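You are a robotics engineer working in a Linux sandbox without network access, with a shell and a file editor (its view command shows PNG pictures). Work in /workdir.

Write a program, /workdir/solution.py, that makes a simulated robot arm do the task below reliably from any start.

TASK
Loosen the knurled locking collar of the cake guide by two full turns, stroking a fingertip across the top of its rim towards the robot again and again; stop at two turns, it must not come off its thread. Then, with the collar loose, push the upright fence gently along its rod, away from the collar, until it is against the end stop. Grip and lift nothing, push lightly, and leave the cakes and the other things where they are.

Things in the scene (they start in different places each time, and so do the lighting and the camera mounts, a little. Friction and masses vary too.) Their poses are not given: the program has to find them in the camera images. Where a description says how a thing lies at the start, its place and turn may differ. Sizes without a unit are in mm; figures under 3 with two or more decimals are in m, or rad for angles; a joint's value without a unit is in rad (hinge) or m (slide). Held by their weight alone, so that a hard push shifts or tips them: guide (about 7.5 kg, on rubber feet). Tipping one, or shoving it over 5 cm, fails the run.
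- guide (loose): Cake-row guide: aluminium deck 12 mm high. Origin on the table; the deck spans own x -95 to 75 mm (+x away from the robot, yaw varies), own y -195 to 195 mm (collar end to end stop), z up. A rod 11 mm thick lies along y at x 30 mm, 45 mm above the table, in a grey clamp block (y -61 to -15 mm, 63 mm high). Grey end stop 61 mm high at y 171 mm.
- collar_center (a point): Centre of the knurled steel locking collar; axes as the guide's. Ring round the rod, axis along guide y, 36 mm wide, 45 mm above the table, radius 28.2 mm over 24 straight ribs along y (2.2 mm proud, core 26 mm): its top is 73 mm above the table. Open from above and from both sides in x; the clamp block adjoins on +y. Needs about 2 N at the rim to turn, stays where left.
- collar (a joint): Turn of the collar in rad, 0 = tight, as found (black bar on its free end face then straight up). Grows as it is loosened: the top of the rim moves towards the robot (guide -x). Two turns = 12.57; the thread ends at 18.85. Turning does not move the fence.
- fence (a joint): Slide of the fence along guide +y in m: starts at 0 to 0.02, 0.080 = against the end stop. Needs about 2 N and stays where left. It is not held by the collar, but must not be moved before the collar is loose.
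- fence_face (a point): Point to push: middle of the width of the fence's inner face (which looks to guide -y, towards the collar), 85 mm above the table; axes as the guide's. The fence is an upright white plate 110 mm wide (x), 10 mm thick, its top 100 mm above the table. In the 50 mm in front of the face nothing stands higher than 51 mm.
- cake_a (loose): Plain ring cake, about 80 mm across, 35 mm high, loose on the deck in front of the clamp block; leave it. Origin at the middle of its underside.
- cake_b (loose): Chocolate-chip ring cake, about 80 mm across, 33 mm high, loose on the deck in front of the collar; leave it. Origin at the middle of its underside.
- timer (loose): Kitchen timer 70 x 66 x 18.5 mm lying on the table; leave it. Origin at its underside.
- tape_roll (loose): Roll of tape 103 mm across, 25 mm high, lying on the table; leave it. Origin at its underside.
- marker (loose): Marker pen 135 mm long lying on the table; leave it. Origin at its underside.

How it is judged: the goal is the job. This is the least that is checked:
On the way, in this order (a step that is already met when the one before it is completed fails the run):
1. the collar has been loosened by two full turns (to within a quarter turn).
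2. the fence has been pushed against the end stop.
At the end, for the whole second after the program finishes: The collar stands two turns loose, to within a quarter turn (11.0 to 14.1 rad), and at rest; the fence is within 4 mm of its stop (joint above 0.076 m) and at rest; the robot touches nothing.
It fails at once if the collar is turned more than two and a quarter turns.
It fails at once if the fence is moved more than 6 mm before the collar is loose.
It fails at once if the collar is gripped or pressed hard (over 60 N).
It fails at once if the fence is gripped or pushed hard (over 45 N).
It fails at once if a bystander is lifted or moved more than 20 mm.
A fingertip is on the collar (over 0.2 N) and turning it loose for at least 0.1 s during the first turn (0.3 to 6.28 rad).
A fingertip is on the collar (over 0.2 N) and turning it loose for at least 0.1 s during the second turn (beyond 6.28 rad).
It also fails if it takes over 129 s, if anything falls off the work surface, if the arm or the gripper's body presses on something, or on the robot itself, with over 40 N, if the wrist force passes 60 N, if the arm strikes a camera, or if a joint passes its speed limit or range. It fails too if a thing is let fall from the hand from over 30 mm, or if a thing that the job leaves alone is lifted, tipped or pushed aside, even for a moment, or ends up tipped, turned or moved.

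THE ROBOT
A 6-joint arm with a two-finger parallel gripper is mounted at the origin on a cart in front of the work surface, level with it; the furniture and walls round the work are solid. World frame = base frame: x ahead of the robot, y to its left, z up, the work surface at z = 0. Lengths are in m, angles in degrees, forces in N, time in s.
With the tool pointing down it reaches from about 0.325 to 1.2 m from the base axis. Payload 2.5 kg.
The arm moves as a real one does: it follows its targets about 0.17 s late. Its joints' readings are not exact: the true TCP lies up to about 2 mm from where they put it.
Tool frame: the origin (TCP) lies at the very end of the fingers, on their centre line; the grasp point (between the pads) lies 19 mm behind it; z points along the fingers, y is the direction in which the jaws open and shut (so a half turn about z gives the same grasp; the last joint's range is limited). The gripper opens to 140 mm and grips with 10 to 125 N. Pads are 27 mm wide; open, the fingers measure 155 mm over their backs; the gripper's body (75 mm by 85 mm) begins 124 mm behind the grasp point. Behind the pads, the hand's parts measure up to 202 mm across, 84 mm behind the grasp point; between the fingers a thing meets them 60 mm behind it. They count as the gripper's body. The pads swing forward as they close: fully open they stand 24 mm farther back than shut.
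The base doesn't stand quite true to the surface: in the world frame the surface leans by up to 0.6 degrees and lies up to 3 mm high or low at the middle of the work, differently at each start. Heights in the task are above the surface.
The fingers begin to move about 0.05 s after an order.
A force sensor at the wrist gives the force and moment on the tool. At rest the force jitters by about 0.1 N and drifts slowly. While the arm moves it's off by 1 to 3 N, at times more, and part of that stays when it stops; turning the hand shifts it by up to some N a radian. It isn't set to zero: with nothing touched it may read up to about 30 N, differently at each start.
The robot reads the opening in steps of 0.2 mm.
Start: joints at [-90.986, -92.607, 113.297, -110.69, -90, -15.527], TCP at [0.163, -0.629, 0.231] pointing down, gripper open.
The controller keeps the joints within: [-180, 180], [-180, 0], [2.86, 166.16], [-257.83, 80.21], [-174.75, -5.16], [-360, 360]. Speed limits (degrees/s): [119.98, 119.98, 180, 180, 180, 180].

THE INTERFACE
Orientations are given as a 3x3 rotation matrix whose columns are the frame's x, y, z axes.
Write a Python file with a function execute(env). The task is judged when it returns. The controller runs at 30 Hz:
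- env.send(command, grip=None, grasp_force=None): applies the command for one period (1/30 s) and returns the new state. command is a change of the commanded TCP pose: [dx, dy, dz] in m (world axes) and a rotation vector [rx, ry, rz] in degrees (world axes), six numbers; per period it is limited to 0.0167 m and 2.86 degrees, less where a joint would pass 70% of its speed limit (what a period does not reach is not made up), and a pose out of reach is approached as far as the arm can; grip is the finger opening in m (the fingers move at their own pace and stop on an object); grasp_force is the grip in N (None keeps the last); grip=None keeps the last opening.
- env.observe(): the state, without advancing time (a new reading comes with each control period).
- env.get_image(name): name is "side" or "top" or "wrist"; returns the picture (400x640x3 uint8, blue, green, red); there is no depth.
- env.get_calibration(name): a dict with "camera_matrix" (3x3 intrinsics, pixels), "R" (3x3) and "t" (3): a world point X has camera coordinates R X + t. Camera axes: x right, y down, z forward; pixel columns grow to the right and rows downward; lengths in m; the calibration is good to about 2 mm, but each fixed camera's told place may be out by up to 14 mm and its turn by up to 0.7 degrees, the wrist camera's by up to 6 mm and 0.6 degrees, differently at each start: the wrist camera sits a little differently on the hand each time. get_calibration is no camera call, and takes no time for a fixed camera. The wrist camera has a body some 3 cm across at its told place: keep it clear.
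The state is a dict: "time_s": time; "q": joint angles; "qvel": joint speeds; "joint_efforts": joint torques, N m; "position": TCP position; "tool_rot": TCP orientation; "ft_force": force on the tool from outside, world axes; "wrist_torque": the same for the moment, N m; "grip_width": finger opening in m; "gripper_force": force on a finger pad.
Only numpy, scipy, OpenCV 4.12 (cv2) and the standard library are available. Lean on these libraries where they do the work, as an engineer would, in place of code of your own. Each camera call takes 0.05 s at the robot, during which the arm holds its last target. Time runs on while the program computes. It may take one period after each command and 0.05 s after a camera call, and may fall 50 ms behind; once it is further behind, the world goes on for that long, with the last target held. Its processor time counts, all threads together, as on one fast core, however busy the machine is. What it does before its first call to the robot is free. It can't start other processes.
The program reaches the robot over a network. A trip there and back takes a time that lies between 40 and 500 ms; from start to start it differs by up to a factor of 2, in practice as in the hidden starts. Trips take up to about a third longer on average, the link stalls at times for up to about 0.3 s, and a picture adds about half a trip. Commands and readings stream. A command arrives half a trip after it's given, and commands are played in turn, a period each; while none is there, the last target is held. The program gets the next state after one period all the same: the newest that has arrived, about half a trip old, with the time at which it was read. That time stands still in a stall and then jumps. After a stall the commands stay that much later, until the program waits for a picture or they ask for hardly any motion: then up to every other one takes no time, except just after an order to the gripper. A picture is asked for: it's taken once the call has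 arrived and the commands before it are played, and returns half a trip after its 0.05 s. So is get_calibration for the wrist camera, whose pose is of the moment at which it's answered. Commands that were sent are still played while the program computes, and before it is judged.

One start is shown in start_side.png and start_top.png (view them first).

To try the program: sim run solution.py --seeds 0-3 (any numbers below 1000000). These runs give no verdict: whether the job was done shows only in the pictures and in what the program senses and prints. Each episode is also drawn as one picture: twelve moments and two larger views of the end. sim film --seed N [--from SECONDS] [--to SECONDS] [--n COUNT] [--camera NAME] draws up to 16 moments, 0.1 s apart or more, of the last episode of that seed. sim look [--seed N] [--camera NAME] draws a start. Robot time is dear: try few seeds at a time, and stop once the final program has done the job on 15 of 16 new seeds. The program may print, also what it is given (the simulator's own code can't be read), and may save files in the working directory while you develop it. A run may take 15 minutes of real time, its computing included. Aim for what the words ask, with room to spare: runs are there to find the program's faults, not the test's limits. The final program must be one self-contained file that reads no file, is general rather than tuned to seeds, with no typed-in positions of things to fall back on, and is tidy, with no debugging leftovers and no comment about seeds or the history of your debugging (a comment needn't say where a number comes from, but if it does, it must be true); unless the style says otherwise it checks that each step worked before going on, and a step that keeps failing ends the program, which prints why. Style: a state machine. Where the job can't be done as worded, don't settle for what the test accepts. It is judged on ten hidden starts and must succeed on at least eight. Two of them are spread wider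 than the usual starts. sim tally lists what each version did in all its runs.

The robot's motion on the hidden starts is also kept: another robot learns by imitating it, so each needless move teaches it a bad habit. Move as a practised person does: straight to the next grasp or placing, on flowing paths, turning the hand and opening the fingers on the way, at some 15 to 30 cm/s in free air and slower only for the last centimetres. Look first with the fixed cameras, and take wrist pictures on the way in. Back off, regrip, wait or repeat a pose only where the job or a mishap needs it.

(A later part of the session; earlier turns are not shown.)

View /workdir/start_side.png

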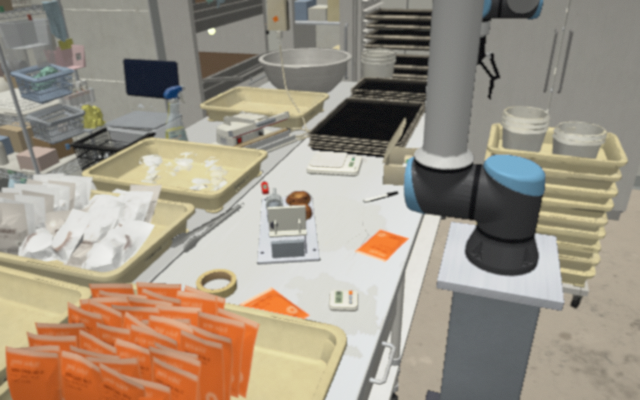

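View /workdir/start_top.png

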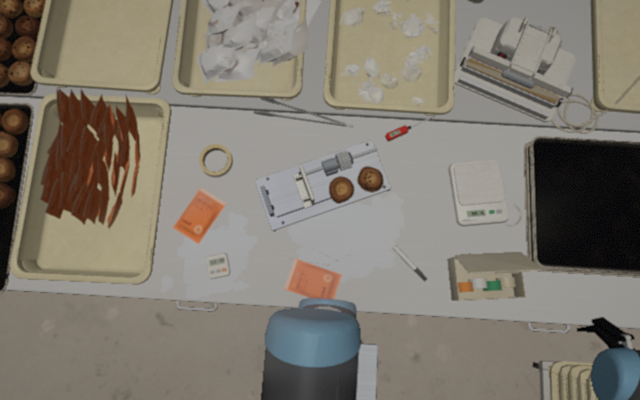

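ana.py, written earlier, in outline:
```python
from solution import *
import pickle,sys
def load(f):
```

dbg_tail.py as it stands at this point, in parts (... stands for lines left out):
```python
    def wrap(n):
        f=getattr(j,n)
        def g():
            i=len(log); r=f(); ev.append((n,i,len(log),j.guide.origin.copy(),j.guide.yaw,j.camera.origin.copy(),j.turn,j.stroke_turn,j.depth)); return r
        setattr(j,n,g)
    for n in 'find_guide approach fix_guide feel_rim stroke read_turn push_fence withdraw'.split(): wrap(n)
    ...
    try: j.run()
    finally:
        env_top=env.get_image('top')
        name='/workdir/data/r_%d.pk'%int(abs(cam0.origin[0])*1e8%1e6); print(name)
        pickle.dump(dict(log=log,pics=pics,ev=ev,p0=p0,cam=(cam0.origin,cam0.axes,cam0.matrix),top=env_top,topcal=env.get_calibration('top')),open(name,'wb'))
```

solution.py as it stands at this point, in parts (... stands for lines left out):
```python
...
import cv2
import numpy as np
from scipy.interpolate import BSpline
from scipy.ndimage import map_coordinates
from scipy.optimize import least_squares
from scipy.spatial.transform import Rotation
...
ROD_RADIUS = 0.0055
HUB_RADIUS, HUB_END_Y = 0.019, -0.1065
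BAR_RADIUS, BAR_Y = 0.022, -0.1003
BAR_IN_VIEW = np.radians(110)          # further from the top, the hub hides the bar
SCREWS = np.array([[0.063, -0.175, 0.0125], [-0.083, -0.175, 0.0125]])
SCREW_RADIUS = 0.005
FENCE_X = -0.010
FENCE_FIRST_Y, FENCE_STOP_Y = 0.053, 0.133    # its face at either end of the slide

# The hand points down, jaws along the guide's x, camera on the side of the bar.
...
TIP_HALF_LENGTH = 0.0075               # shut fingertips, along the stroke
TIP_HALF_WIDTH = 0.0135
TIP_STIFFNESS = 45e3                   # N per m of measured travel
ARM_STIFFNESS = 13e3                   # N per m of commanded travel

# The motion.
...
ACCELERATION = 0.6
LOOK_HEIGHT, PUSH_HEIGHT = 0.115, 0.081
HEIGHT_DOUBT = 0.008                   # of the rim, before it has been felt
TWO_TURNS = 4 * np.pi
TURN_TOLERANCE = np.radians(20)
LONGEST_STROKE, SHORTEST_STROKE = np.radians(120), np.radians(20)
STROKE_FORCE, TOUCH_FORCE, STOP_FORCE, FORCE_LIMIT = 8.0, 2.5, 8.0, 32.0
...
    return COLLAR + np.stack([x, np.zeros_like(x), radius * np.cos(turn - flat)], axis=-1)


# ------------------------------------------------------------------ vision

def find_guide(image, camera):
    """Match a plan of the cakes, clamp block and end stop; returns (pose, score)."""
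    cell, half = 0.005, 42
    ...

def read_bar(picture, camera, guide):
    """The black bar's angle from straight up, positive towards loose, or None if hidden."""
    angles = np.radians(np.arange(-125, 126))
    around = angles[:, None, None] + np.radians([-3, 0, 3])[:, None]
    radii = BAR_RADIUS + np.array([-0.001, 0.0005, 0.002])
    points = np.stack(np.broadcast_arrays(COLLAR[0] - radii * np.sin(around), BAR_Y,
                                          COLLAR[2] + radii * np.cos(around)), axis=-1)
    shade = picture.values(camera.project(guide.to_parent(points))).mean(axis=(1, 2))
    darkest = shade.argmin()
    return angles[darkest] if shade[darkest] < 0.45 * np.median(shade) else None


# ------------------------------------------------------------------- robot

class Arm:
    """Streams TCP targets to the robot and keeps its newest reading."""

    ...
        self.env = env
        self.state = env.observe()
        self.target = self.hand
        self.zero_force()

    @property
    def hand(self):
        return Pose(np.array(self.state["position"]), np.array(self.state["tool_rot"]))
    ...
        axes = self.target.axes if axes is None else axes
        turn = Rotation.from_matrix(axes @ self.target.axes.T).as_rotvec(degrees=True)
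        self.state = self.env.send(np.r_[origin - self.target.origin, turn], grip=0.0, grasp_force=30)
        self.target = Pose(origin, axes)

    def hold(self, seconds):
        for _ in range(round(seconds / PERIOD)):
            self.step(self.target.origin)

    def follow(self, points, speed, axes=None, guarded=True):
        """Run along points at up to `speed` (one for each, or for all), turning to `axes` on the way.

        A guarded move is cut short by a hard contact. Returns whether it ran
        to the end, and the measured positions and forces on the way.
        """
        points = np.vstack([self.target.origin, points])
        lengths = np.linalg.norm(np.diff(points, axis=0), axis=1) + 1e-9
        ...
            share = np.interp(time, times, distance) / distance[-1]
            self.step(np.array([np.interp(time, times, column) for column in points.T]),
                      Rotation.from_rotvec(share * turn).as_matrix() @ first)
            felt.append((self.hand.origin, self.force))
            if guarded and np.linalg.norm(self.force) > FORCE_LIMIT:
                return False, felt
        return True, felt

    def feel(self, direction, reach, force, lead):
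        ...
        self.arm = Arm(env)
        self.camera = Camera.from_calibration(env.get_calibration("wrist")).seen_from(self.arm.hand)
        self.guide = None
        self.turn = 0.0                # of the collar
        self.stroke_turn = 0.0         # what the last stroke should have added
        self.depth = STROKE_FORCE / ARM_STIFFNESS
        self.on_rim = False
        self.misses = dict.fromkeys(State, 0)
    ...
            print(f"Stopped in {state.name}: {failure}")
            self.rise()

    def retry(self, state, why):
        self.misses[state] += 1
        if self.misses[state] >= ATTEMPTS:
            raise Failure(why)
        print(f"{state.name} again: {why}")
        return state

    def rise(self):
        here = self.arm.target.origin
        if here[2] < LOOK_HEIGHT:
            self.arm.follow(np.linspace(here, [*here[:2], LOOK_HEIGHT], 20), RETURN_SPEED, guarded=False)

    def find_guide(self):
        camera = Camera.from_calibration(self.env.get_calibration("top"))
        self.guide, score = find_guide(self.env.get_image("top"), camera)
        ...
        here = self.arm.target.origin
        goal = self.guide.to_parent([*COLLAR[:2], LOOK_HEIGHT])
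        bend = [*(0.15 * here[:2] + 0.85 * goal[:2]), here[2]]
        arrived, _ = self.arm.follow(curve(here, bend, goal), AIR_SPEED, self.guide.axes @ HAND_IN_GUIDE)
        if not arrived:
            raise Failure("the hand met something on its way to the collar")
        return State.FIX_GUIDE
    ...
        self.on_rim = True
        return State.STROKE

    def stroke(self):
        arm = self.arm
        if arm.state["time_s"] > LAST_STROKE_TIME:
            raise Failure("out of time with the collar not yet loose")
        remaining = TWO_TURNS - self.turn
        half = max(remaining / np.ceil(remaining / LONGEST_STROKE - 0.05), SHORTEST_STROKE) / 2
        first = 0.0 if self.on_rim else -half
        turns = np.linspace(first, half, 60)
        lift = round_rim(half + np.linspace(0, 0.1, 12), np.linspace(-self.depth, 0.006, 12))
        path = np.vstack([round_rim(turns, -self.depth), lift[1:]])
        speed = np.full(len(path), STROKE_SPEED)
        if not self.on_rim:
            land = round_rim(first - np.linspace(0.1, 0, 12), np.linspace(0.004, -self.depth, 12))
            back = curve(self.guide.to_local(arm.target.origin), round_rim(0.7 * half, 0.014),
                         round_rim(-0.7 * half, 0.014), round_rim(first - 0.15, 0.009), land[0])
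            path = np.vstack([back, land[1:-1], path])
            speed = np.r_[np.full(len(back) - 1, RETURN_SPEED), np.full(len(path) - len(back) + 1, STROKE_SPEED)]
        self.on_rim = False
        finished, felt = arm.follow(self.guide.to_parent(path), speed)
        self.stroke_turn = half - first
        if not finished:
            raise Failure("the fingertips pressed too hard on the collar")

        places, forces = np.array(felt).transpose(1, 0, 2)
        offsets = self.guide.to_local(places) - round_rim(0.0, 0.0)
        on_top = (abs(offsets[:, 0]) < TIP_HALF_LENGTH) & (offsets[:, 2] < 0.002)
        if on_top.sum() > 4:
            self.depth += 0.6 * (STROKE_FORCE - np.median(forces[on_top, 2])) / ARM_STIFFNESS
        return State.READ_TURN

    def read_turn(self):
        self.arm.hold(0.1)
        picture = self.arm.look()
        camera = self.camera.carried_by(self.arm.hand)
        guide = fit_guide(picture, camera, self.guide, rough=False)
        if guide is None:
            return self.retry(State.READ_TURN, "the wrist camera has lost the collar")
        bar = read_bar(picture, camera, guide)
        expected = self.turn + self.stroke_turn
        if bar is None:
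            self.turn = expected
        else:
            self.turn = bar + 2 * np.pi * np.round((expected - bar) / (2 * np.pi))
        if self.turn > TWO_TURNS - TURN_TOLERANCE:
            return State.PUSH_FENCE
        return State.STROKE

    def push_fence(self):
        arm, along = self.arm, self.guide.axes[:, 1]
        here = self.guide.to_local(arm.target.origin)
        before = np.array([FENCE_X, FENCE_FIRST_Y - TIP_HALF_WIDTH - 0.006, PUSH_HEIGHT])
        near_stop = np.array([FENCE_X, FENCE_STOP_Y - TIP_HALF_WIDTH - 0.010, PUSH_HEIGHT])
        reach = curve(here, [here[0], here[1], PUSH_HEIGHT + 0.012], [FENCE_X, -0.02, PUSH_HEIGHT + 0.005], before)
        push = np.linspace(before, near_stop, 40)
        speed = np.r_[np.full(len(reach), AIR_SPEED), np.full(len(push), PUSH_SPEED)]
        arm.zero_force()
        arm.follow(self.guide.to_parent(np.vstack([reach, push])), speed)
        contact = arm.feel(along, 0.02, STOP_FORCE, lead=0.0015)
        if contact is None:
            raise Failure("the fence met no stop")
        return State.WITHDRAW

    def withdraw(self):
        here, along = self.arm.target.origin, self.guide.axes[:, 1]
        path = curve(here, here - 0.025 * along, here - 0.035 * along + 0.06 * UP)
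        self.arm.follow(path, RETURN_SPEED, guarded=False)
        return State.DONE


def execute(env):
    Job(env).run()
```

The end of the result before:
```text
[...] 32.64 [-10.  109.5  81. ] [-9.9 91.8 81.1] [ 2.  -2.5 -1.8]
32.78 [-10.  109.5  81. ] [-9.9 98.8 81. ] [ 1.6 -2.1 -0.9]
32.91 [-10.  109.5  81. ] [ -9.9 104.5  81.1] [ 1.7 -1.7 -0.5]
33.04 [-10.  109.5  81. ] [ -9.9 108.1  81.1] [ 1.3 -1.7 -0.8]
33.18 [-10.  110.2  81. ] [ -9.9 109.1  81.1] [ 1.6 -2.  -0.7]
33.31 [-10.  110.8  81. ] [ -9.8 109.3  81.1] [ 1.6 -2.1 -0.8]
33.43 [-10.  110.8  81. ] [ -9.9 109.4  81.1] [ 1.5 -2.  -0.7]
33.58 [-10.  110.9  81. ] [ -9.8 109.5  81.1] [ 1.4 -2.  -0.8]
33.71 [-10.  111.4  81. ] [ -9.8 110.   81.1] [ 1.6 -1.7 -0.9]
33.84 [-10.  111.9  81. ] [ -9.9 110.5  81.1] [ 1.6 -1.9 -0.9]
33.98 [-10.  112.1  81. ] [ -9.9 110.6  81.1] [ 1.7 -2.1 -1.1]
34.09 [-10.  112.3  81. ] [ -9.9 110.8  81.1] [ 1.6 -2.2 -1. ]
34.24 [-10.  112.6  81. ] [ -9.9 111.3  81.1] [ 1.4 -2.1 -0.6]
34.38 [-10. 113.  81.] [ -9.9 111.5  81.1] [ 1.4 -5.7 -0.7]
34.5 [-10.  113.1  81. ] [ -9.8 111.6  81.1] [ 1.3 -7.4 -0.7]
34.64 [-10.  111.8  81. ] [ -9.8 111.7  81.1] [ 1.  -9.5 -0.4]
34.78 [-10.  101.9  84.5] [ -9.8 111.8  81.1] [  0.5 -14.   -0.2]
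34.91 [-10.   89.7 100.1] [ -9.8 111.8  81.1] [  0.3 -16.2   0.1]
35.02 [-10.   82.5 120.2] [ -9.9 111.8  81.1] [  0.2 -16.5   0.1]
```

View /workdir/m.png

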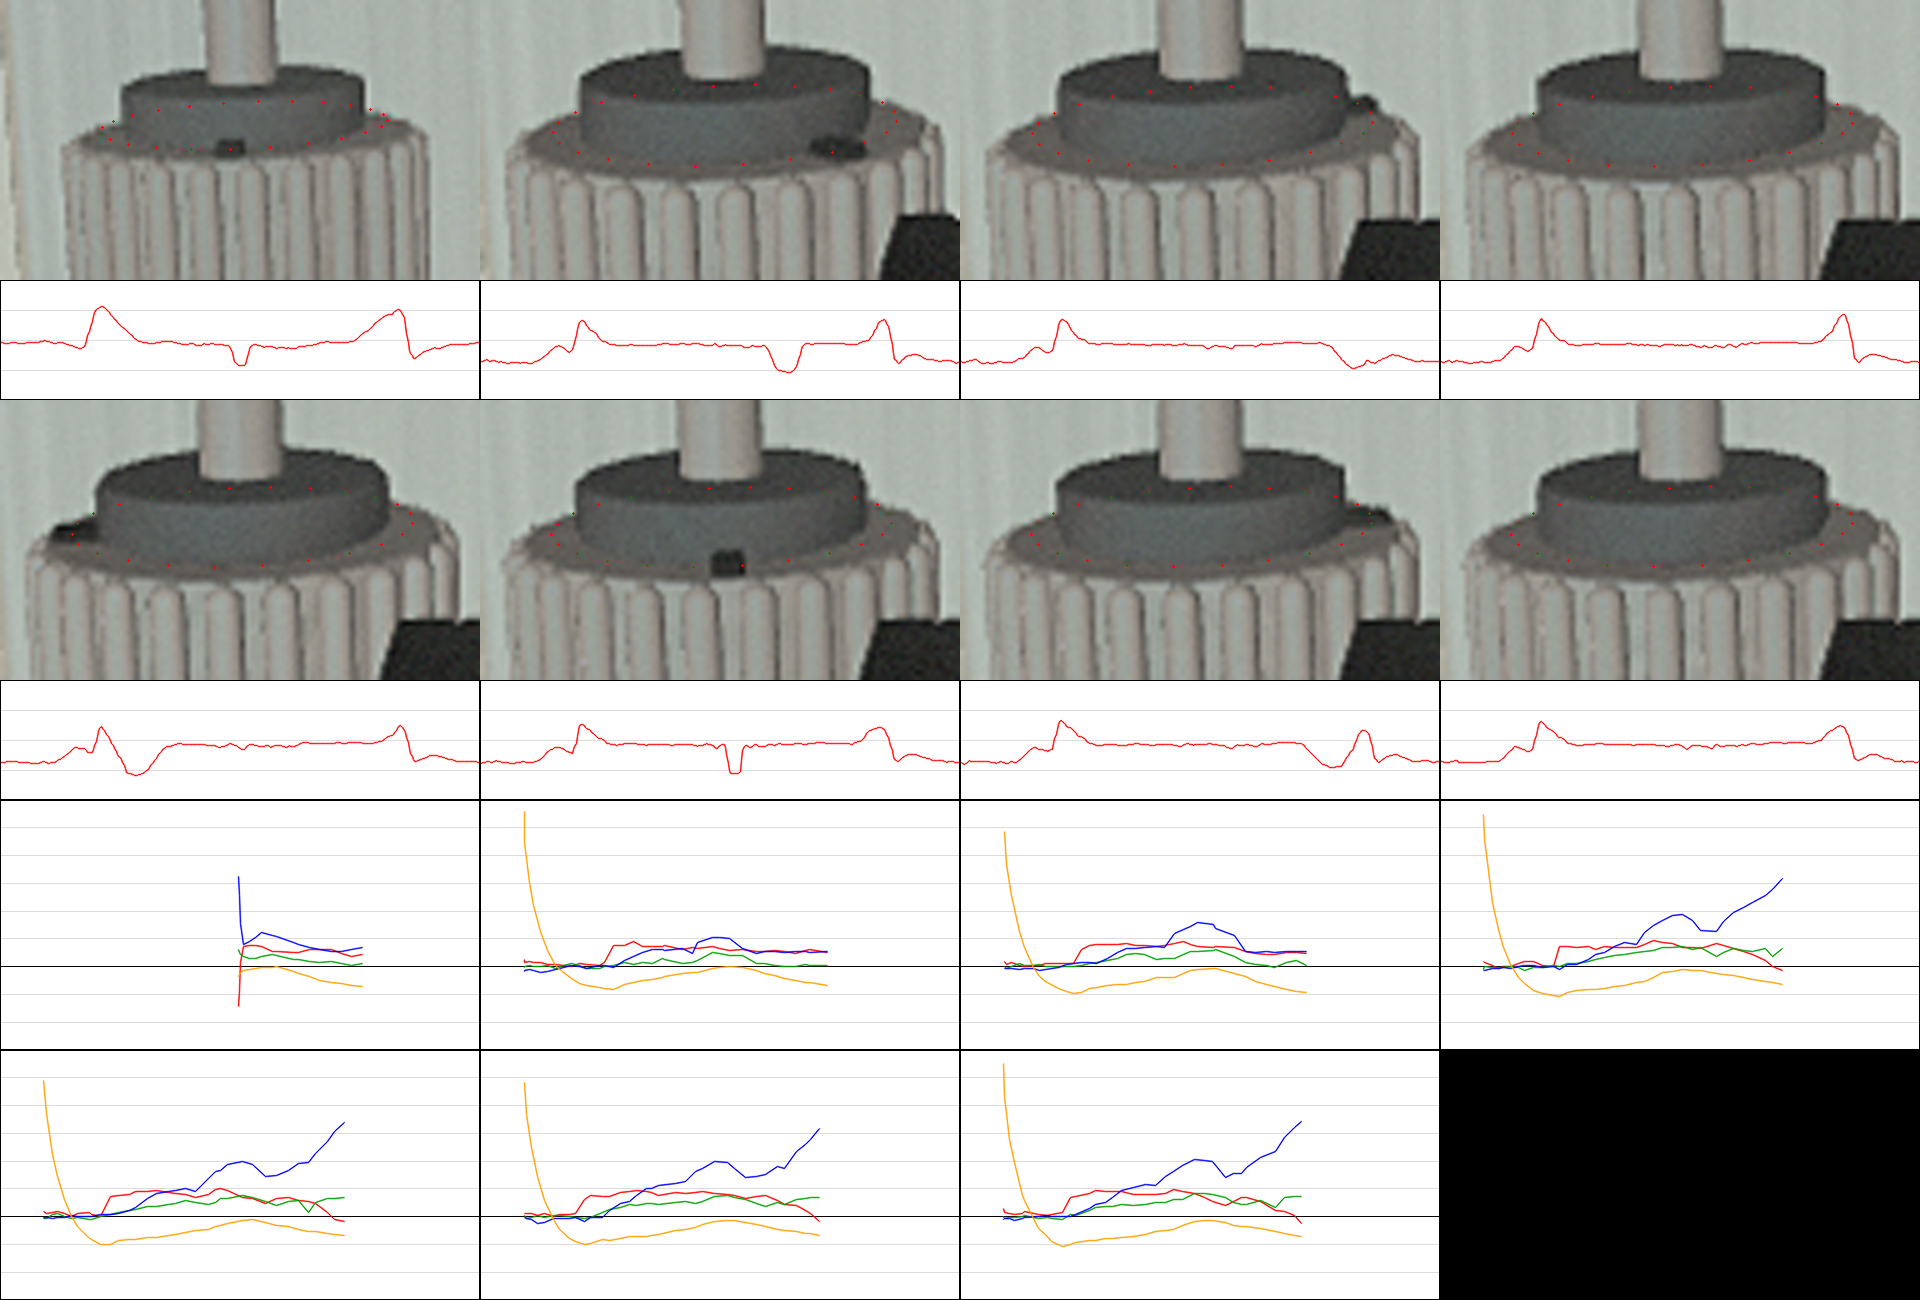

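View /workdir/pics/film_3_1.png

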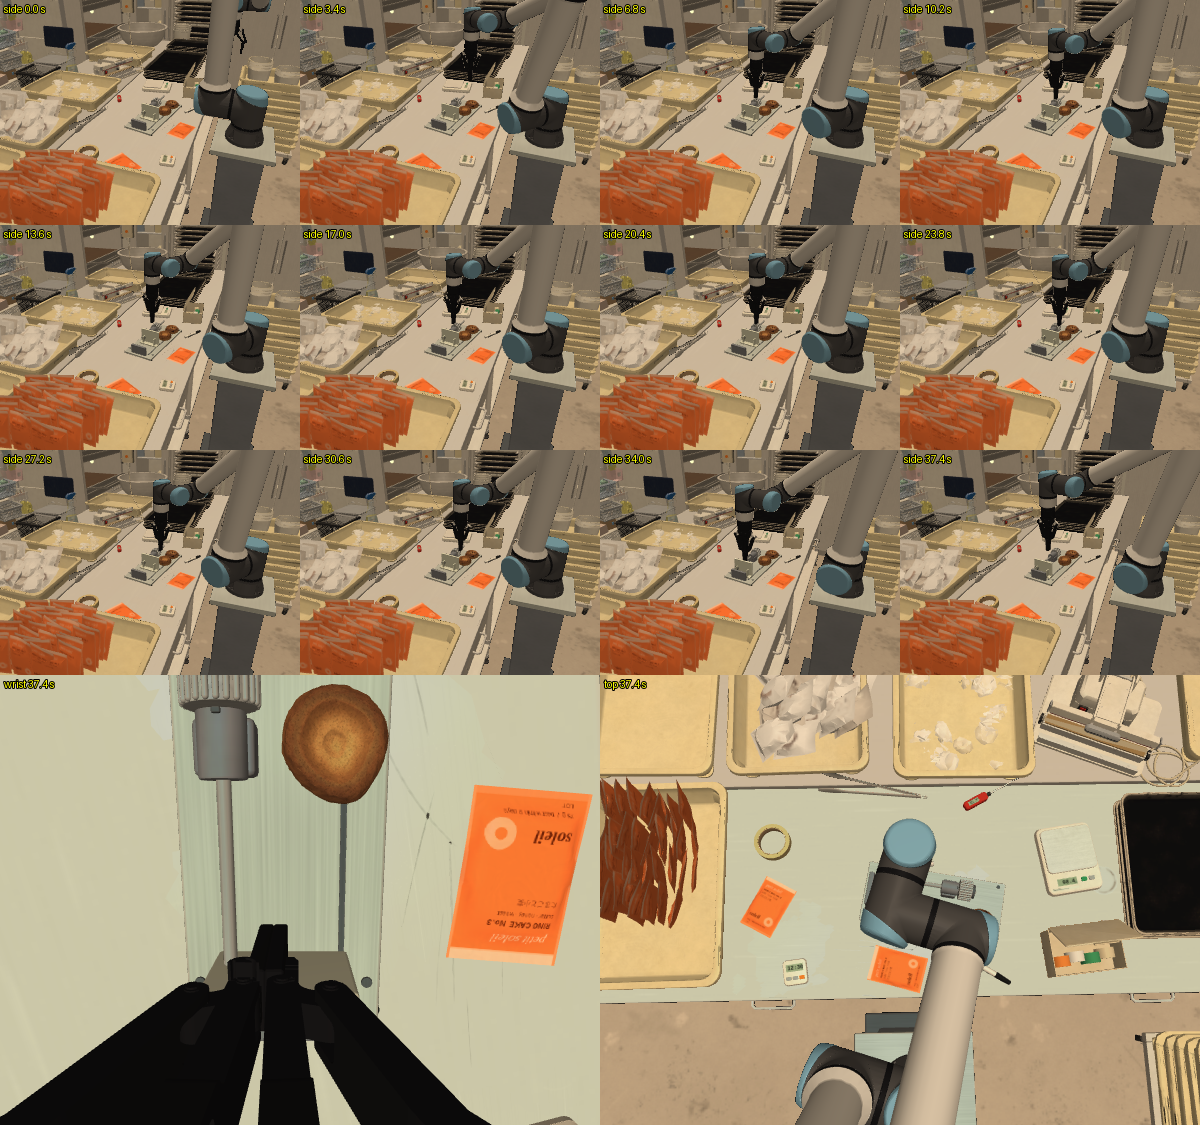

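```bash
cd /workdir; cat > ed.py <<'E'
import re
s=open('solution.py').read()
def rep(a,b):
    global s
    assert s.count(a)==1,a
    s=s.replace(a,b)
def block(a,b,new):
    global s
    i=s.index(a);j=s.index(b,i);s=s[:i]+new+s[j:]
rep("from scipy.ndimage import map_coordinates","from scipy.ndimage import grey_closing, map_coordinates")
rep("BAR_IN_VIEW = np.radians(110)          # further from the top, the hub hides the bar","BAR_IN_VIEW = np.radians([-95, 115])   # from the end of a stroke; beyond, the hub hides it")
rep("0.053, 0.133    #","0.045, 0.125    #")
rep("ARM_STIFFNESS = 13e3                   # N per m of commanded travel","ARM_STIFFNESS = 11e3                   # N per m of commanded travel\nDRAG_FLEX = 0.0007                     # how far the collar's drag holds the fingertips back")
block("TURN_TOLERANCE =","ATTEMPTS","""TURN_TOLERANCE, OVERTURN = np.radians(20), np.radians(75)
LONGEST_SWEEP = np.radians(122)
USUAL_SLIP = np.radians(22)            # part of a sweep that does not turn the collar
STROKE_FORCE, TOUCH_FORCE, STOP_FORCE, FORCE_LIMIT = 7.0, 2.5, 7.0, 32.0
""")
block("    angles = np.radians(np.arange(-125","    around = angles","    angles = np.arange(*BAR_IN_VIEW, np.radians(1))\n")
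block("    darkest = shade","\n\n# ------------------------------------------------------------------- robot",'''    face, black = np.median(shade), np.percentile(picture.grey[::4, ::4], 5)
    surround = np.minimum(grey_closing(shade, 61, mode="constant", cval=face), face)
    dip = (surround - shade) / (face - black)
    if dip.max() < 0.25:
        return None
    return np.median(angles[dip > 0.7 * dip.max()])
''')
block("    def hold(","    def follow",'''    def hold(self, seconds, until=lambda: False):
        for _ in range(round(seconds / PERIOD)):
            if until():
                break
            self.step(self.target.origin)

''')
rep("        self.target = Pose(origin, axes)\n","        self.target = Pose(origin, axes)\n        self.felt.append((self.hand.origin, self.force))\n")
rep("        self.zero_force()\n\n","        self.felt = []                 # measured (position, force), one for each period\n        self.zero_force()\n\n")
rep('''        A guarded move is cut short by a hard contact. Returns whether it ran
        to the end, and the measured positions and forces on the way.
''','''        A guarded move is cut short by a hard contact. Returns whether it ran to the end.
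''')
rep("        felt = []\n","");rep("            felt.append((self.hand.origin, self.force))\n","");rep("return False, felt","return False");rep("return True, felt","return True")
rep('''        arrived, _ = self.arm.follow(curve(here, bend, goal), AIR_SPEED, self.guide.axes @ HAND_IN_GUIDE)
        if not arrived:''','''        if not self.arm.follow(curve(here, bend, goal), AIR_SPEED, self.guide.axes @ HAND_IN_GUIDE):''')
block("        self.turn = 0.0  ","        self.depth =",'''        self.turn = 0.0                # the collar's, as last seen
        self.sweeps = []               # of the strokes since then
        self.slip = USUAL_SLIP
''')
block("    def retry(","    def rise",'''    def retry(self, state, why):
        """Count a miss and return the state to try again; too many end the job."""
        self.misses[state] += 1
        if self.misses[state] >= ATTEMPTS:
            raise Failure(why)
        print(f"{state.name} again: {why}")
        return state

    @property
    def expected_turn(self):
        return self.turn + sum(self.sweeps) - len(self.sweeps) * self.slip

''')
block("    def stroke(self)","    def withdraw",'''    def stroke(self):
        arm = self.arm
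        if arm.state["time_s"] > LAST_STROKE_TIME:
            raise Failure("out of time with the collar not yet loose")
        remaining = max(TWO_TURNS - self.expected_turn, TURN_TOLERANCE)
        strokes_left = np.ceil(remaining / (LONGEST_SWEEP - self.slip))
        last = (remaining / strokes_left + self.slip) / 2
        first, last = (0.0, LONGEST_SWEEP / 2) if self.on_rim else (-last, last)
        path, speed = stroke_path(None if self.on_rim else self.guide.to_local(arm.target.origin),
                                  first, last, self.depth)
        arm.felt.clear()
        finished = arm.follow(self.guide.to_parent(path), speed)
        was_on_rim, self.on_rim = self.on_rim, False
        if not finished:
            here = arm.target.origin
            arm.follow(np.linspace(here, here + 0.012 * UP, 20), RETURN_SPEED, guarded=False)
            self.sweeps.append((last - first) / 2)
            self.depth -= 0.0007
            self.retry(State.STROKE, "the fingertips pressed too hard on the collar")
            return State.READ_TURN
        self.sweeps.append(last - first)

        if not was_on_rim:
            pressure = self.pressure_on_top()
            self.depth += 0.6 * (STROKE_FORCE - pressure) / ARM_STIFFNESS
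            if pressure > TOUCH_FORCE and len(self.sweeps) < 3 and bar_hidden_by(self.expected_turn) > 0:
                return State.STROKE
        return State.READ_TURN

    def pressure_on_top(self):
        """The force with which the last stroke crossed the top of the rim."""
        top = self.guide.shifted(self.guide.axes @ round_rim(0.0, 0.0))
        self.arm.hold(0.6, until=lambda: top.to_local(self.arm.hand.origin)[0] < -0.005)
        places, forces = np.array(self.arm.felt).transpose(1, 0, 2)
        x, _, z = top.to_local(places).T
        on_top = (abs(x) < 0.005) & (z < 0.002) & (np.arange(len(x)) > x.argmax())
        return np.median(forces[on_top, 2]) if on_top.any() else STROKE_FORCE

    def read_turn(self):
        self.arm.hold(2 * PERIOD)
        picture = self.arm.look()
        camera = self.camera.carried_by(self.arm.hand)
        guide = fit_guide(picture, camera, self.guide, rough=False)
        if guide is None:
            return self.retry(State.READ_TURN, "the wrist camera has lost the collar")
        bar, expected = read_bar(picture, camera, guide), self.expected_turn
        if bar is None:
            if bar_hidden_by(expected) < -np.radians(60):
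                return self.retry(State.READ_TURN, "the bar should be in view but is not")
            return State.STROKE

        turn = bar + 2 * np.pi * np.round((expected - bar) / (2 * np.pi))
        if turn - self.turn < 0.2 * sum(self.sweeps):
            self.retry(State.STROKE, "the strokes do not turn the collar")
        if sum(self.sweeps) > 0.6 * LONGEST_SWEEP:
            self.slip = np.clip(self.slip + 0.7 * (expected - turn) / len(self.sweeps), 0, 2 * USUAL_SLIP)
        self.turn, self.sweeps = turn, []
        if turn > TWO_TURNS + OVERTURN:
            raise Failure("the collar has been turned too far")
        return State.PUSH_FENCE if turn > TWO_TURNS - TURN_TOLERANCE else State.STROKE

    def push_fence(self):
        arm = self.arm
        here = self.guide.to_local(arm.target.origin)
        at_stop = np.array([FENCE_X, FENCE_STOP_Y - TIP_HALF_WIDTH, PUSH_HEIGHT])
        before = np.array([FENCE_X, FENCE_FIRST_Y - TIP_HALF_WIDTH - 0.008, PUSH_HEIGHT])
        reach = curve(here, [*here[:2], PUSH_HEIGHT + 0.012], [FENCE_X, -0.02, PUSH_HEIGHT + 0.005], before)
        push = np.linspace(before, at_stop - [0, STOP_DOUBT, 0], 40)
        speed = np.r_[np.full(len(reach), AIR_SPEED), np.full(len(push), PUSH_SPEED)]
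        arm.zero_force()
        arm.follow(self.guide.to_parent(np.vstack([reach, push])), speed)
        contact = arm.feel(self.guide.axes[:, 1], 3 * STOP_DOUBT, STOP_FORCE, lead=0.0012)
        if contact is None:
            raise Failure("the fence met no stop")
        if self.guide.to_local(contact)[1] < at_stop[1] - STOP_DOUBT - 0.002:
            raise Failure("the fence stuck short of its stop")
        return State.WITHDRAW

''')
rep("TWO_TURNS = 4","STOP_DOUBT = 0.004                     # of the end stop, likewise\nTWO_TURNS = 4")
rep("\n\n# ------------------------------------------------------------------ vision",'''

def stroke_path(here, first, last, depth):
    """Points and speeds (guide frame) for a stroke from turn `first` to `last`, `depth` into the rim.

    It swings back over the collar from `here`, or starts on the rim if that is None.
    """
    ramp = np.linspace(0, 1, 12)
    path = np.vstack([round_rim(np.linspace(first, last, 60), -depth),
                      round_rim(last + 0.1 * ramp, (0.006 + depth) * ramp - depth)[1:]])
    back = np.empty((0, 3))
    if here is not None:
        landing = round_rim(first - 0.1 * ramp, (0.004 + depth) * ramp - depth)[:0:-1]
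        back = curve(here, round_rim(0.7 * last, 0.014), round_rim(0.7 * first, 0.014),
                     round_rim(first - 0.15, 0.009), landing[0] - [DRAG_FLEX, 0, 0])[:-1]
        path = np.vstack([landing, path])
    return (np.vstack([back, path - [DRAG_FLEX, 0, 0]]),
            np.r_[np.full(len(back), RETURN_SPEED), np.full(len(path), STROKE_SPEED)])


def bar_hidden_by(turn):
    """How far the bar is behind the hub at this turn; negative while it is in view."""
    from_middle = (turn - BAR_IN_VIEW.mean() + np.pi) % (2 * np.pi) - np.pi
    return abs(from_middle) - np.ptp(BAR_IN_VIEW) / 2


# ------------------------------------------------------------------ vision''')
open('solution.py','w').write(s)
t=open('dbg_tail.py').read().replace("j.turn,j.stroke_turn,j.depth","j.expected_turn,j.slip,j.depth").replace("    p0=j","    open_im=env.get_image('wrist')\n    p0=j").replace("dict(log=log,","dict(open=open_im,log=log,").replace("'/workdir/data/r_%d.pk'%int(abs(cam0.origin[0])*1e8%1e6)","'/workdir/data/r_%d.pk'%int(_t.time()*1e3%1e8+abs(cam0.origin[0])*1e9%1e3)")
open('dbg_tail.py','w').write(t)
E
python3 ed.py; cat > bars.py <<'E'
from ana import *
import solution,inspect
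src=inspect.getsource(read_bar).replace("    if dip.max()","    print(f'[{dip.max():.2f} {face:.0f}/{black:.0f}]',end='')\n    if dip.max()");exec(src)
for f in sys.argv[1:]:
  d=load(f);e=[e for e in d['ev'] if e[0]=='feel_rim'][0];g=Pose.level(e[3],e[4]);cam=Camera(e[5],*d['cam'][1:])
  for n,im,s,i in d['pics'][1:]:
    c=cam.carried_by(Pose(s['position'],s['tool_rot']));P=Picture(im);g2=fit_guide(P,c,g,False);b=read_bar(P,c,g2);print(b and round(np.degrees(b)),end='  ')
  print()
E
python3 bars.py data/r_505207.pk;  cat solution.py dbg_tail.py > dbg.py; sim run dbg.py --seeds 2-4 | tee out.txt; F=$(grep -o '/workdir/data/r_.*pk' out.txt); python3 ana.py $F; python3 bars.py $F
```

View /workdir/m.png

```text
[0.41 95/14]1  [0.57 92/14]49  [0.25 92/14]114  [0.04 93/14]None  [0.56 91/14]-76  [0.60 93/14]11  [0.42 92/14]98  [0.04 92/14]None  
seed 2: ran (39.42 s, 0.11 s of it while the program computed)
  peaks (forces smoothed over 0.04 s; joint_speed as a share of its limit): {'wrist_N': 14.56, 'joint_speed': 0.28}
  printed:
    Done: collar 2.00 turns loose, fence against its stop.
    /workdir/data/r_18364302.pk
seed 3: ran (43.77 s, 0.11 s of it while the program computed)
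  peaks (forces smoothed over 0.04 s; joint_speed as a share of its limit): {'wrist_N': 16.48, 'joint_speed': 0.26}
  printed:
    Done: collar 2.02 turns loose, fence against its stop.
    /workdir/data/r_18365523.pk
seed 4: ran (39.25 s, 0.12 s of it while the program computed)
  peaks (forces smoothed over 0.04 s; joint_speed as a share of its limit): {'wrist_N': 18.22, 'joint_speed': 0.29}
  printed:
    Done: collar 2.02 turns loose, fence against its stop.
    /workdir/data/r_18366192.pk
seed 2 drawn, picture: /workdir/pics/film_6_2.png
seed 3 drawn, picture: /workdir/pics/film_6_3.png
seed 4 drawn, picture: /workdir/pics/film_6_4.png
3 run
/workdir/data/r_18364302.pk cam [  75.1    9.3 -223.6]
find_guide  t=1.1 [630.  70.   0.] 0.0 [0. 0. 0.] turn 0 st 22 dep 0.64 end [-466.8 -699.2  231.2] 
approach    t=4.3 [630.  70.   0.] 0.0 [0. 0. 0.] turn 0 st 22 dep 0.64 end [  -1.4 -121.1  147.7] [2.2 1.8 1.9]
fix_guide   t=4.6 [617.6  72.4  -3.9] 0.5 [ 5.6 -0.9  1.3] turn 0 st 22 dep 0.64 end [ 36.5 -90.2 125.5] [2.  1.2 0.8]
feel_rim    t=9.4 [617.5  71.7  -1.6] 0.5 [ 6.3 -0.8 -1. ] turn 0 st 22 dep 0.64 end [ 30.2 -80.4  73.1] [1.6 1.  3.3]
stroke      t=10.3 [617.5  71.7  -1.6] 0.5 [ 6.3 -0.8 -1. ] turn 39 st 22 dep 0.64 end [ 11.5 -81.1  70.5] [ 5.2  3.7 10.2]
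read_turn   t=10.4 [617.5  71.7  -1.6] 0.5 [ 6.3 -0.8 -1. ] turn 48 st 22 dep 0.64 end [  9.2 -81.1  69.3] [0.6 0.3 0.2]
stroke      t=13.2 [617.5  71.7  -1.6] 0.5 [ 6.3 -0.8 -1. ] turn 144 st 22 dep 0.85 end [ 12.3 -81.2  70.8] [2.9 1.1 3.9]
stroke      t=15.5 [617.5  71.7  -1.6] 0.5 [ 6.3 -0.8 -1. ] turn 240 st 22 dep 0.99 end [ 12.5 -81.2  70.9] [3.5 2.1 6. ]
stroke      t=17.9 [617.5  71.7  -1.6] 0.5 [ 6.3 -0.8 -1. ] turn 336 st 22 dep 1.04 end [ 18.4 -81.2  72.5] [4.4 1.6 9.5]
read_turn   t=17.9 [617.5  71.7  -1.6] 0.5 [ 6.3 -0.8 -1. ] turn 299 st 31 dep 1.04 end [ 15.1 -81.2  71.7] [1.1 0.5 0.4]
stroke      t=20.8 [617.5  71.7  -1.6] 0.5 [ 6.3 -0.8 -1. ] turn 383 st 31 dep 1.08 end [ 19.9 -81.2  72.8] [ 3.5  1.8 10.3]
read_turn   t=20.9 [617.5  71.7  -1.6] 0.5 [ 6.3 -0.8 -1. ] turn 390 st 26 dep 1.08 end [ 16.5 -81.2  72.1] [1.4 0.9 0.4]
stroke      t=23.6 [617.5  71.7  -1.6] 0.5 [ 6.3 -0.8 -1. ] turn 472 st 26 dep 1.10 end [ 14.9 -81.2  71.6] [ 3.7  2.1 11.2]
read_turn   t=23.7 [617.5  71.7  -1.6] 0.5 [ 6.3 -0.8 -1. ] turn 473 st 26 dep 1.10 end [ 12.  -81.2  70.5] [1.6 0.2 0.3]
stroke      t=26.4 [617.5  71.7  -1.6] 0.5 [ 6.3 -0.8 -1. ] turn 555 st 26 dep 1.12 end [ 15.2 -81.2  71.7] [ 5.2  2.7 12.5]
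stroke      t=28.6 [617.5  71.7  -1.6] 0.5 [ 6.3 -0.8 -1. ] turn 638 st 26 dep 1.10 end [ 15.2 -81.2  71.7] [ 4.3  2.4 12.2]
read_turn   t=28.7 [617.5  71.7  -1.6] 0.5 [ 6.3 -0.8 -1. ] turn 656 st 19 dep 1.10 end [ 12.6 -81.2  70.8] [0.6 0.5 0.4]
stroke      t=31.0 [617.5  71.7  -1.6] 0.5 [ 6.3 -0.8 -1. ] turn 720 st 19 dep 1.10 end [ 20.6 -81.2  72.8] [ 4.4  3.  11.3]
read_turn   t=31.1 [617.5  71.7  -1.6] 0.5 [ 6.3 -0.8 -1. ] turn 719 st 20 dep 1.10 end [ 17.6 -81.2  72.3] [1.  0.5 0.6]
push_fence  t=36.8 [617.5  71.7  -1.6] 0.5 [ 6.3 -0.8 -1. ] turn 719 st 20 dep 1.10 end [ -9.9 111.1  81.1] [ 3.2  9.2 11.5]
withdraw    t=37.5 [617.5  71.7  -1.6] 0.5 [ 6.3 -0.8 -1. ] turn 719 st 20 dep 1.10 end [-10.2  92.9  95.6] [2.  9.1 4.5]
/workdir/data/r_18365523.pk cam [  75.     9.3 -223.5]
find_guide  t=1.5 [610. -85.   0.] 0.0 [0. 0. 0.] turn 0 st 22 dep 0.64 end [-446.8 -544.2  231.2] 
approach    t=4.2 [610. -85.   0.] 0.0 [0. 0. 0.] turn 0 st 22 dep 0.64 end [ -22.3 -133.   162.8] [2.8 1.6 2.3]
fix_guide   t=4.6 [614.  -70.8  -2.1] -1.0 [2.6 0.7 0.6] turn 0 st 22 dep 0.64 end [  18.2 -104.5  129.3] [0.9 2.1 1.1]
feel_rim    t=11.7 [614.1 -70.6  -2.6] -1.0 [2.4 0.7 1.1] turn 0 st 22 dep 0.64 end [ 30.1 -81.2  73.1] [1.9 1.5 3.6]
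stroke      t=12.6 [614.1 -70.6  -2.6] -1.0 [2.4 0.7 1.1] turn 39 st 22 dep 0.64 end [ 15.1 -81.2  71.8] [ 5.3  2.5 11.7]
read_turn   t=12.7 [614.1 -70.6  -2.6] -1.0 [2.4 0.7 1.1] turn 49 st 22 dep 0.64 end [ 12.  -81.2  70.7] [0.3 0.5 0.1]
stroke      t=15.6 [614.1 -70.6  -2.6] -1.0 [2.4 0.7 1.1] turn 145 st 22 dep 0.83 end [ 16.5 -81.2  72.1] [4.9 1.8 3.7]
stroke      t=17.9 [614.1 -70.6  -2.6] -1.0 [2.4 0.7 1.1] turn 241 st 22 dep 0.92 end [ 17.5 -81.2  72.4] [4.1 3.4 6.4]
stroke      t=20.3 [614.1 -70.6  -2.6] -1.0 [2.4 0.7 1.1] turn 337 st 22 dep 0.96 end [ 16.9 -81.2  72.2] [ 5.3  3.7 10. ]
read_turn   t=20.3 [614.1 -70.6  -2.6] -1.0 [2.4 0.7 1.1] turn 302 st 30 dep 0.96 end [ 13.7 -81.3  71.4] [2.2 0.5 2.2]
stroke      t=23.2 [614.1 -70.6  -2.6] -1.0 [2.4 0.7 1.1] turn 385 st 30 dep 0.99 end [ 17.3 -81.2  72.3] [ 5.2  4.5 13.8]
read_turn   t=23.3 [614.1 -70.6  -2.6] -1.0 [2.4 0.7 1.1] turn 388 st 28 dep 0.99 end [ 15.1 -81.2  71.8] [1.2 0.8 0.2]
stroke      t=26.2 [614.1 -70.6  -2.6] -1.0 [2.4 0.7 1.1] turn 471 st 28 dep 0.96 end [ 18.2 -81.2  72.5] [ 4.3  4.5 12.3]
read_turn   t=26.2 [614.1 -70.6  -2.6] -1.0 [2.4 0.7 1.1] turn 473 st 27 dep 0.96 end [ 15.  -81.2  71.7] [2.5 0.4 2. ]
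stroke      t=29.1 [614.1 -70.6  -2.6] -1.0 [2.4 0.7 1.1] turn 555 st 27 dep 1.00 end [ 18.2 -81.2  72.5] [ 4.4  4.5 14.5]
stroke      t=31.3 [614.1 -70.6  -2.6] -1.0 [2.4 0.7 1.1] turn 638 st 27 dep 1.00 end [ 19.3 -81.2  72.3] [ 6.   2.9 10.8]
read_turn   t=31.3 [614.1 -70.6  -2.6] -1.0 [2.4 0.7 1.1] turn 644 st 25 dep 1.00 end [ 16.4 -81.2  71.7] [0.8 0.4 0.3]
stroke      t=34.0 [614.1 -70.6  -2.6] -1.0 [2.4 0.7 1.1] turn 720 st 25 dep 1.01 end [ 21.4 -81.2  72.8] [4.  4.5 7.3]
read_turn   t=34.1 [614.1 -70.6  -2.6] -1.0 [2.4 0.7 1.1] turn 728 st 19 dep 1.01 end [ 17.8 -81.2  72.4] [1.4 0.5 1.8]
push_fence  t=40.9 [614.1 -70.6  -2.6] -1.0 [2.4 0.7 1.1] turn 728 st 19 dep 1.01 end [ -9.7 111.7  81.3] [ 3.1 10.4 12.8]
withdraw    t=41.7 [614.1 -70.6  -2.6] -1.0 [2.4 0.7 1.1] turn 728 st 19 dep 1.01 end [-10.2 103.   84.9] [2.3 8.3 1.5]
/workdir/data/r_18366192.pk cam [  75.1    9.3 -223.6]
find_guide  t=1.3 [535.  20.   0.] -8.0 [0. 0. 0.] turn 0 st 22 dep 0.64 end [-277.9 -694.6  231.2] 
approach    t=4.0 [535.  20.   0.] -8.0 [0. 0. 0.] turn 0 st 22 dep 0.64 end [  -9.7 -162.4  168.5] [1.7 3.1 1.6]
fix_guide   t=4.4 [542.9  19.7  -2.7] -6.8 [-0.3  0.4 -0.1] turn 0 st 22 dep 0.64 end [ 12.  -98.  133.8] [1.8 2.7 1.6]
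feel_rim    t=8.1 [542.5  18.4   2. ] -6.8 [ 1.   0.6 -4.8] turn 0 st 22 dep 0.64 end [ 30.2 -79.7  73.1] [1.  1.  2.9]
stroke      t=9.1 [542.5  18.4   2. ] -6.8 [ 1.   0.6 -4.8] turn 39 st 22 dep 0.64 end [ 12.8 -81.1  71. ] [ 6.2  6.6 12.3]
read_turn   t=9.1 [542.5  18.4   2. ] -6.8 [ 1.   0.6 -4.8] turn 50 st 22 dep 0.64 end [ 10.4 -81.1  69.9] [0.3 0.3 0.1]
stroke      t=12.0 [542.5  18.4   2. ] -6.8 [ 1.   0.6 -4.8] turn 145 st 22 dep 0.79 end [ 13.8 -81.2  71.3] [3.8 2.2 4.4]
stroke      t=14.3 [542.5  18.4   2. ] -6.8 [ 1.   0.6 -4.8] turn 241 st 22 dep 0.87 end [ 13.6 -81.1  71.1] [4.4 3.  4.2]
stroke      t=16.6 [542.5  18.4   2. ] -6.8 [ 1.   0.6 -4.8] turn 337 st 22 dep 0.93 end [ 14.1 -81.1  71.5] [ 3.7  2.5 10.4]
read_turn   t=16.7 [542.5  18.4   2. ] -6.8 [ 1.   0.6 -4.8] turn 287 st 34 dep 0.93 end [ 11.3 -81.2  70.4] [2.4 1.2 1.9]
stroke      t=19.6 [542.5  18.4   2. ] -6.8 [ 1.   0.6 -4.8] turn 374 st 34 dep 0.94 end [ 13.5 -81.2  71.3] [ 6.8  3.6 16. ]
read_turn   t=19.7 [542.5  18.4   2. ] -6.8 [ 1.   0.6 -4.8] turn 377 st 32 dep 0.94 end [ 10.8 -81.2  70.1] [2.6 0.7 2.3]
stroke      t=22.5 [542.5  18.4   2. ] -6.8 [ 1.   0.6 -4.8] turn 462 st 32 dep 0.94 end [ 14.9 -81.1  71.7] [ 8.1  3.6 18. ]
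read_turn   t=22.6 [542.5  18.4   2. ] -6.8 [ 1.   0.6 -4.8] turn 463 st 32 dep 0.94 end [ 11.8 -81.2  70.5] [2.3 1.3 2.9]
stroke      t=25.4 [542.5  18.4   2. ] -6.8 [ 1.   0.6 -4.8] turn 548 st 32 dep 0.97 end [ 14.1 -81.1  71.4] [ 6.8  4.4 16.4]
stroke      t=27.7 [542.5  18.4   2. ] -6.8 [ 1.   0.6 -4.8] turn 634 st 32 dep 0.97 end [ 14.2 -81.1  71.5] [ 5.4  2.9 14.6]
read_turn   t=27.8 [542.5  18.4   2. ] -6.8 [ 1.   0.6 -4.8] turn 648 st 27 dep 0.97 end [ 11.4 -81.2  70.4] [2.5 0.6 3.5]
stroke      t=30.4 [542.5  18.4   2. ] -6.8 [ 1.   0.6 -4.8] turn 720 st 27 dep 0.98 end [ 18.4 -81.1  72.5] [ 7.7  4.9 17.7]
read_turn   t=30.5 [542.5  18.4   2. ] -6.8 [ 1.   0.6 -4.8] turn 726 st 23 dep 0.98 end [ 15.5 -81.2  71.8] [1.1 0.3 3. ]
push_fence  t=36.4 [542.5  18.4   2. ] -6.8 [ 1.   0.6 -4.8] turn 726 st 23 dep 0.98 end [ -9.8 111.2  81.1] [ 1.9 10.8 15.1]
withdraw    t=37.1 [542.5  18.4   2. ] -6.8 [ 1.   0.6 -4.8] turn 726 st 23 dep 0.98 end [-10.2  94.9  92.8] [1.4 8.8 2.1]
[0.45 67/10]0  [0.75 67/10]48  [0.78 67/10]-61  [0.82 68/10]30  [0.55 67/9]113  [0.76 67/10]-64  [0.56 66/9]-1  
[0.32 72/12]1  [0.74 75/13]49  [0.72 74/13]-58  [0.80 75/13]28  [0.54 75/13]113  [0.40 74/13]-75  [0.49 74/13]8  
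[0.36 90/22]1  [0.50 91/26]50  [0.39 90/26]-73  [0.47 90/25]17  [0.33 90/26]103  [0.38 90/25]-72  [0.37 91/25]6
```

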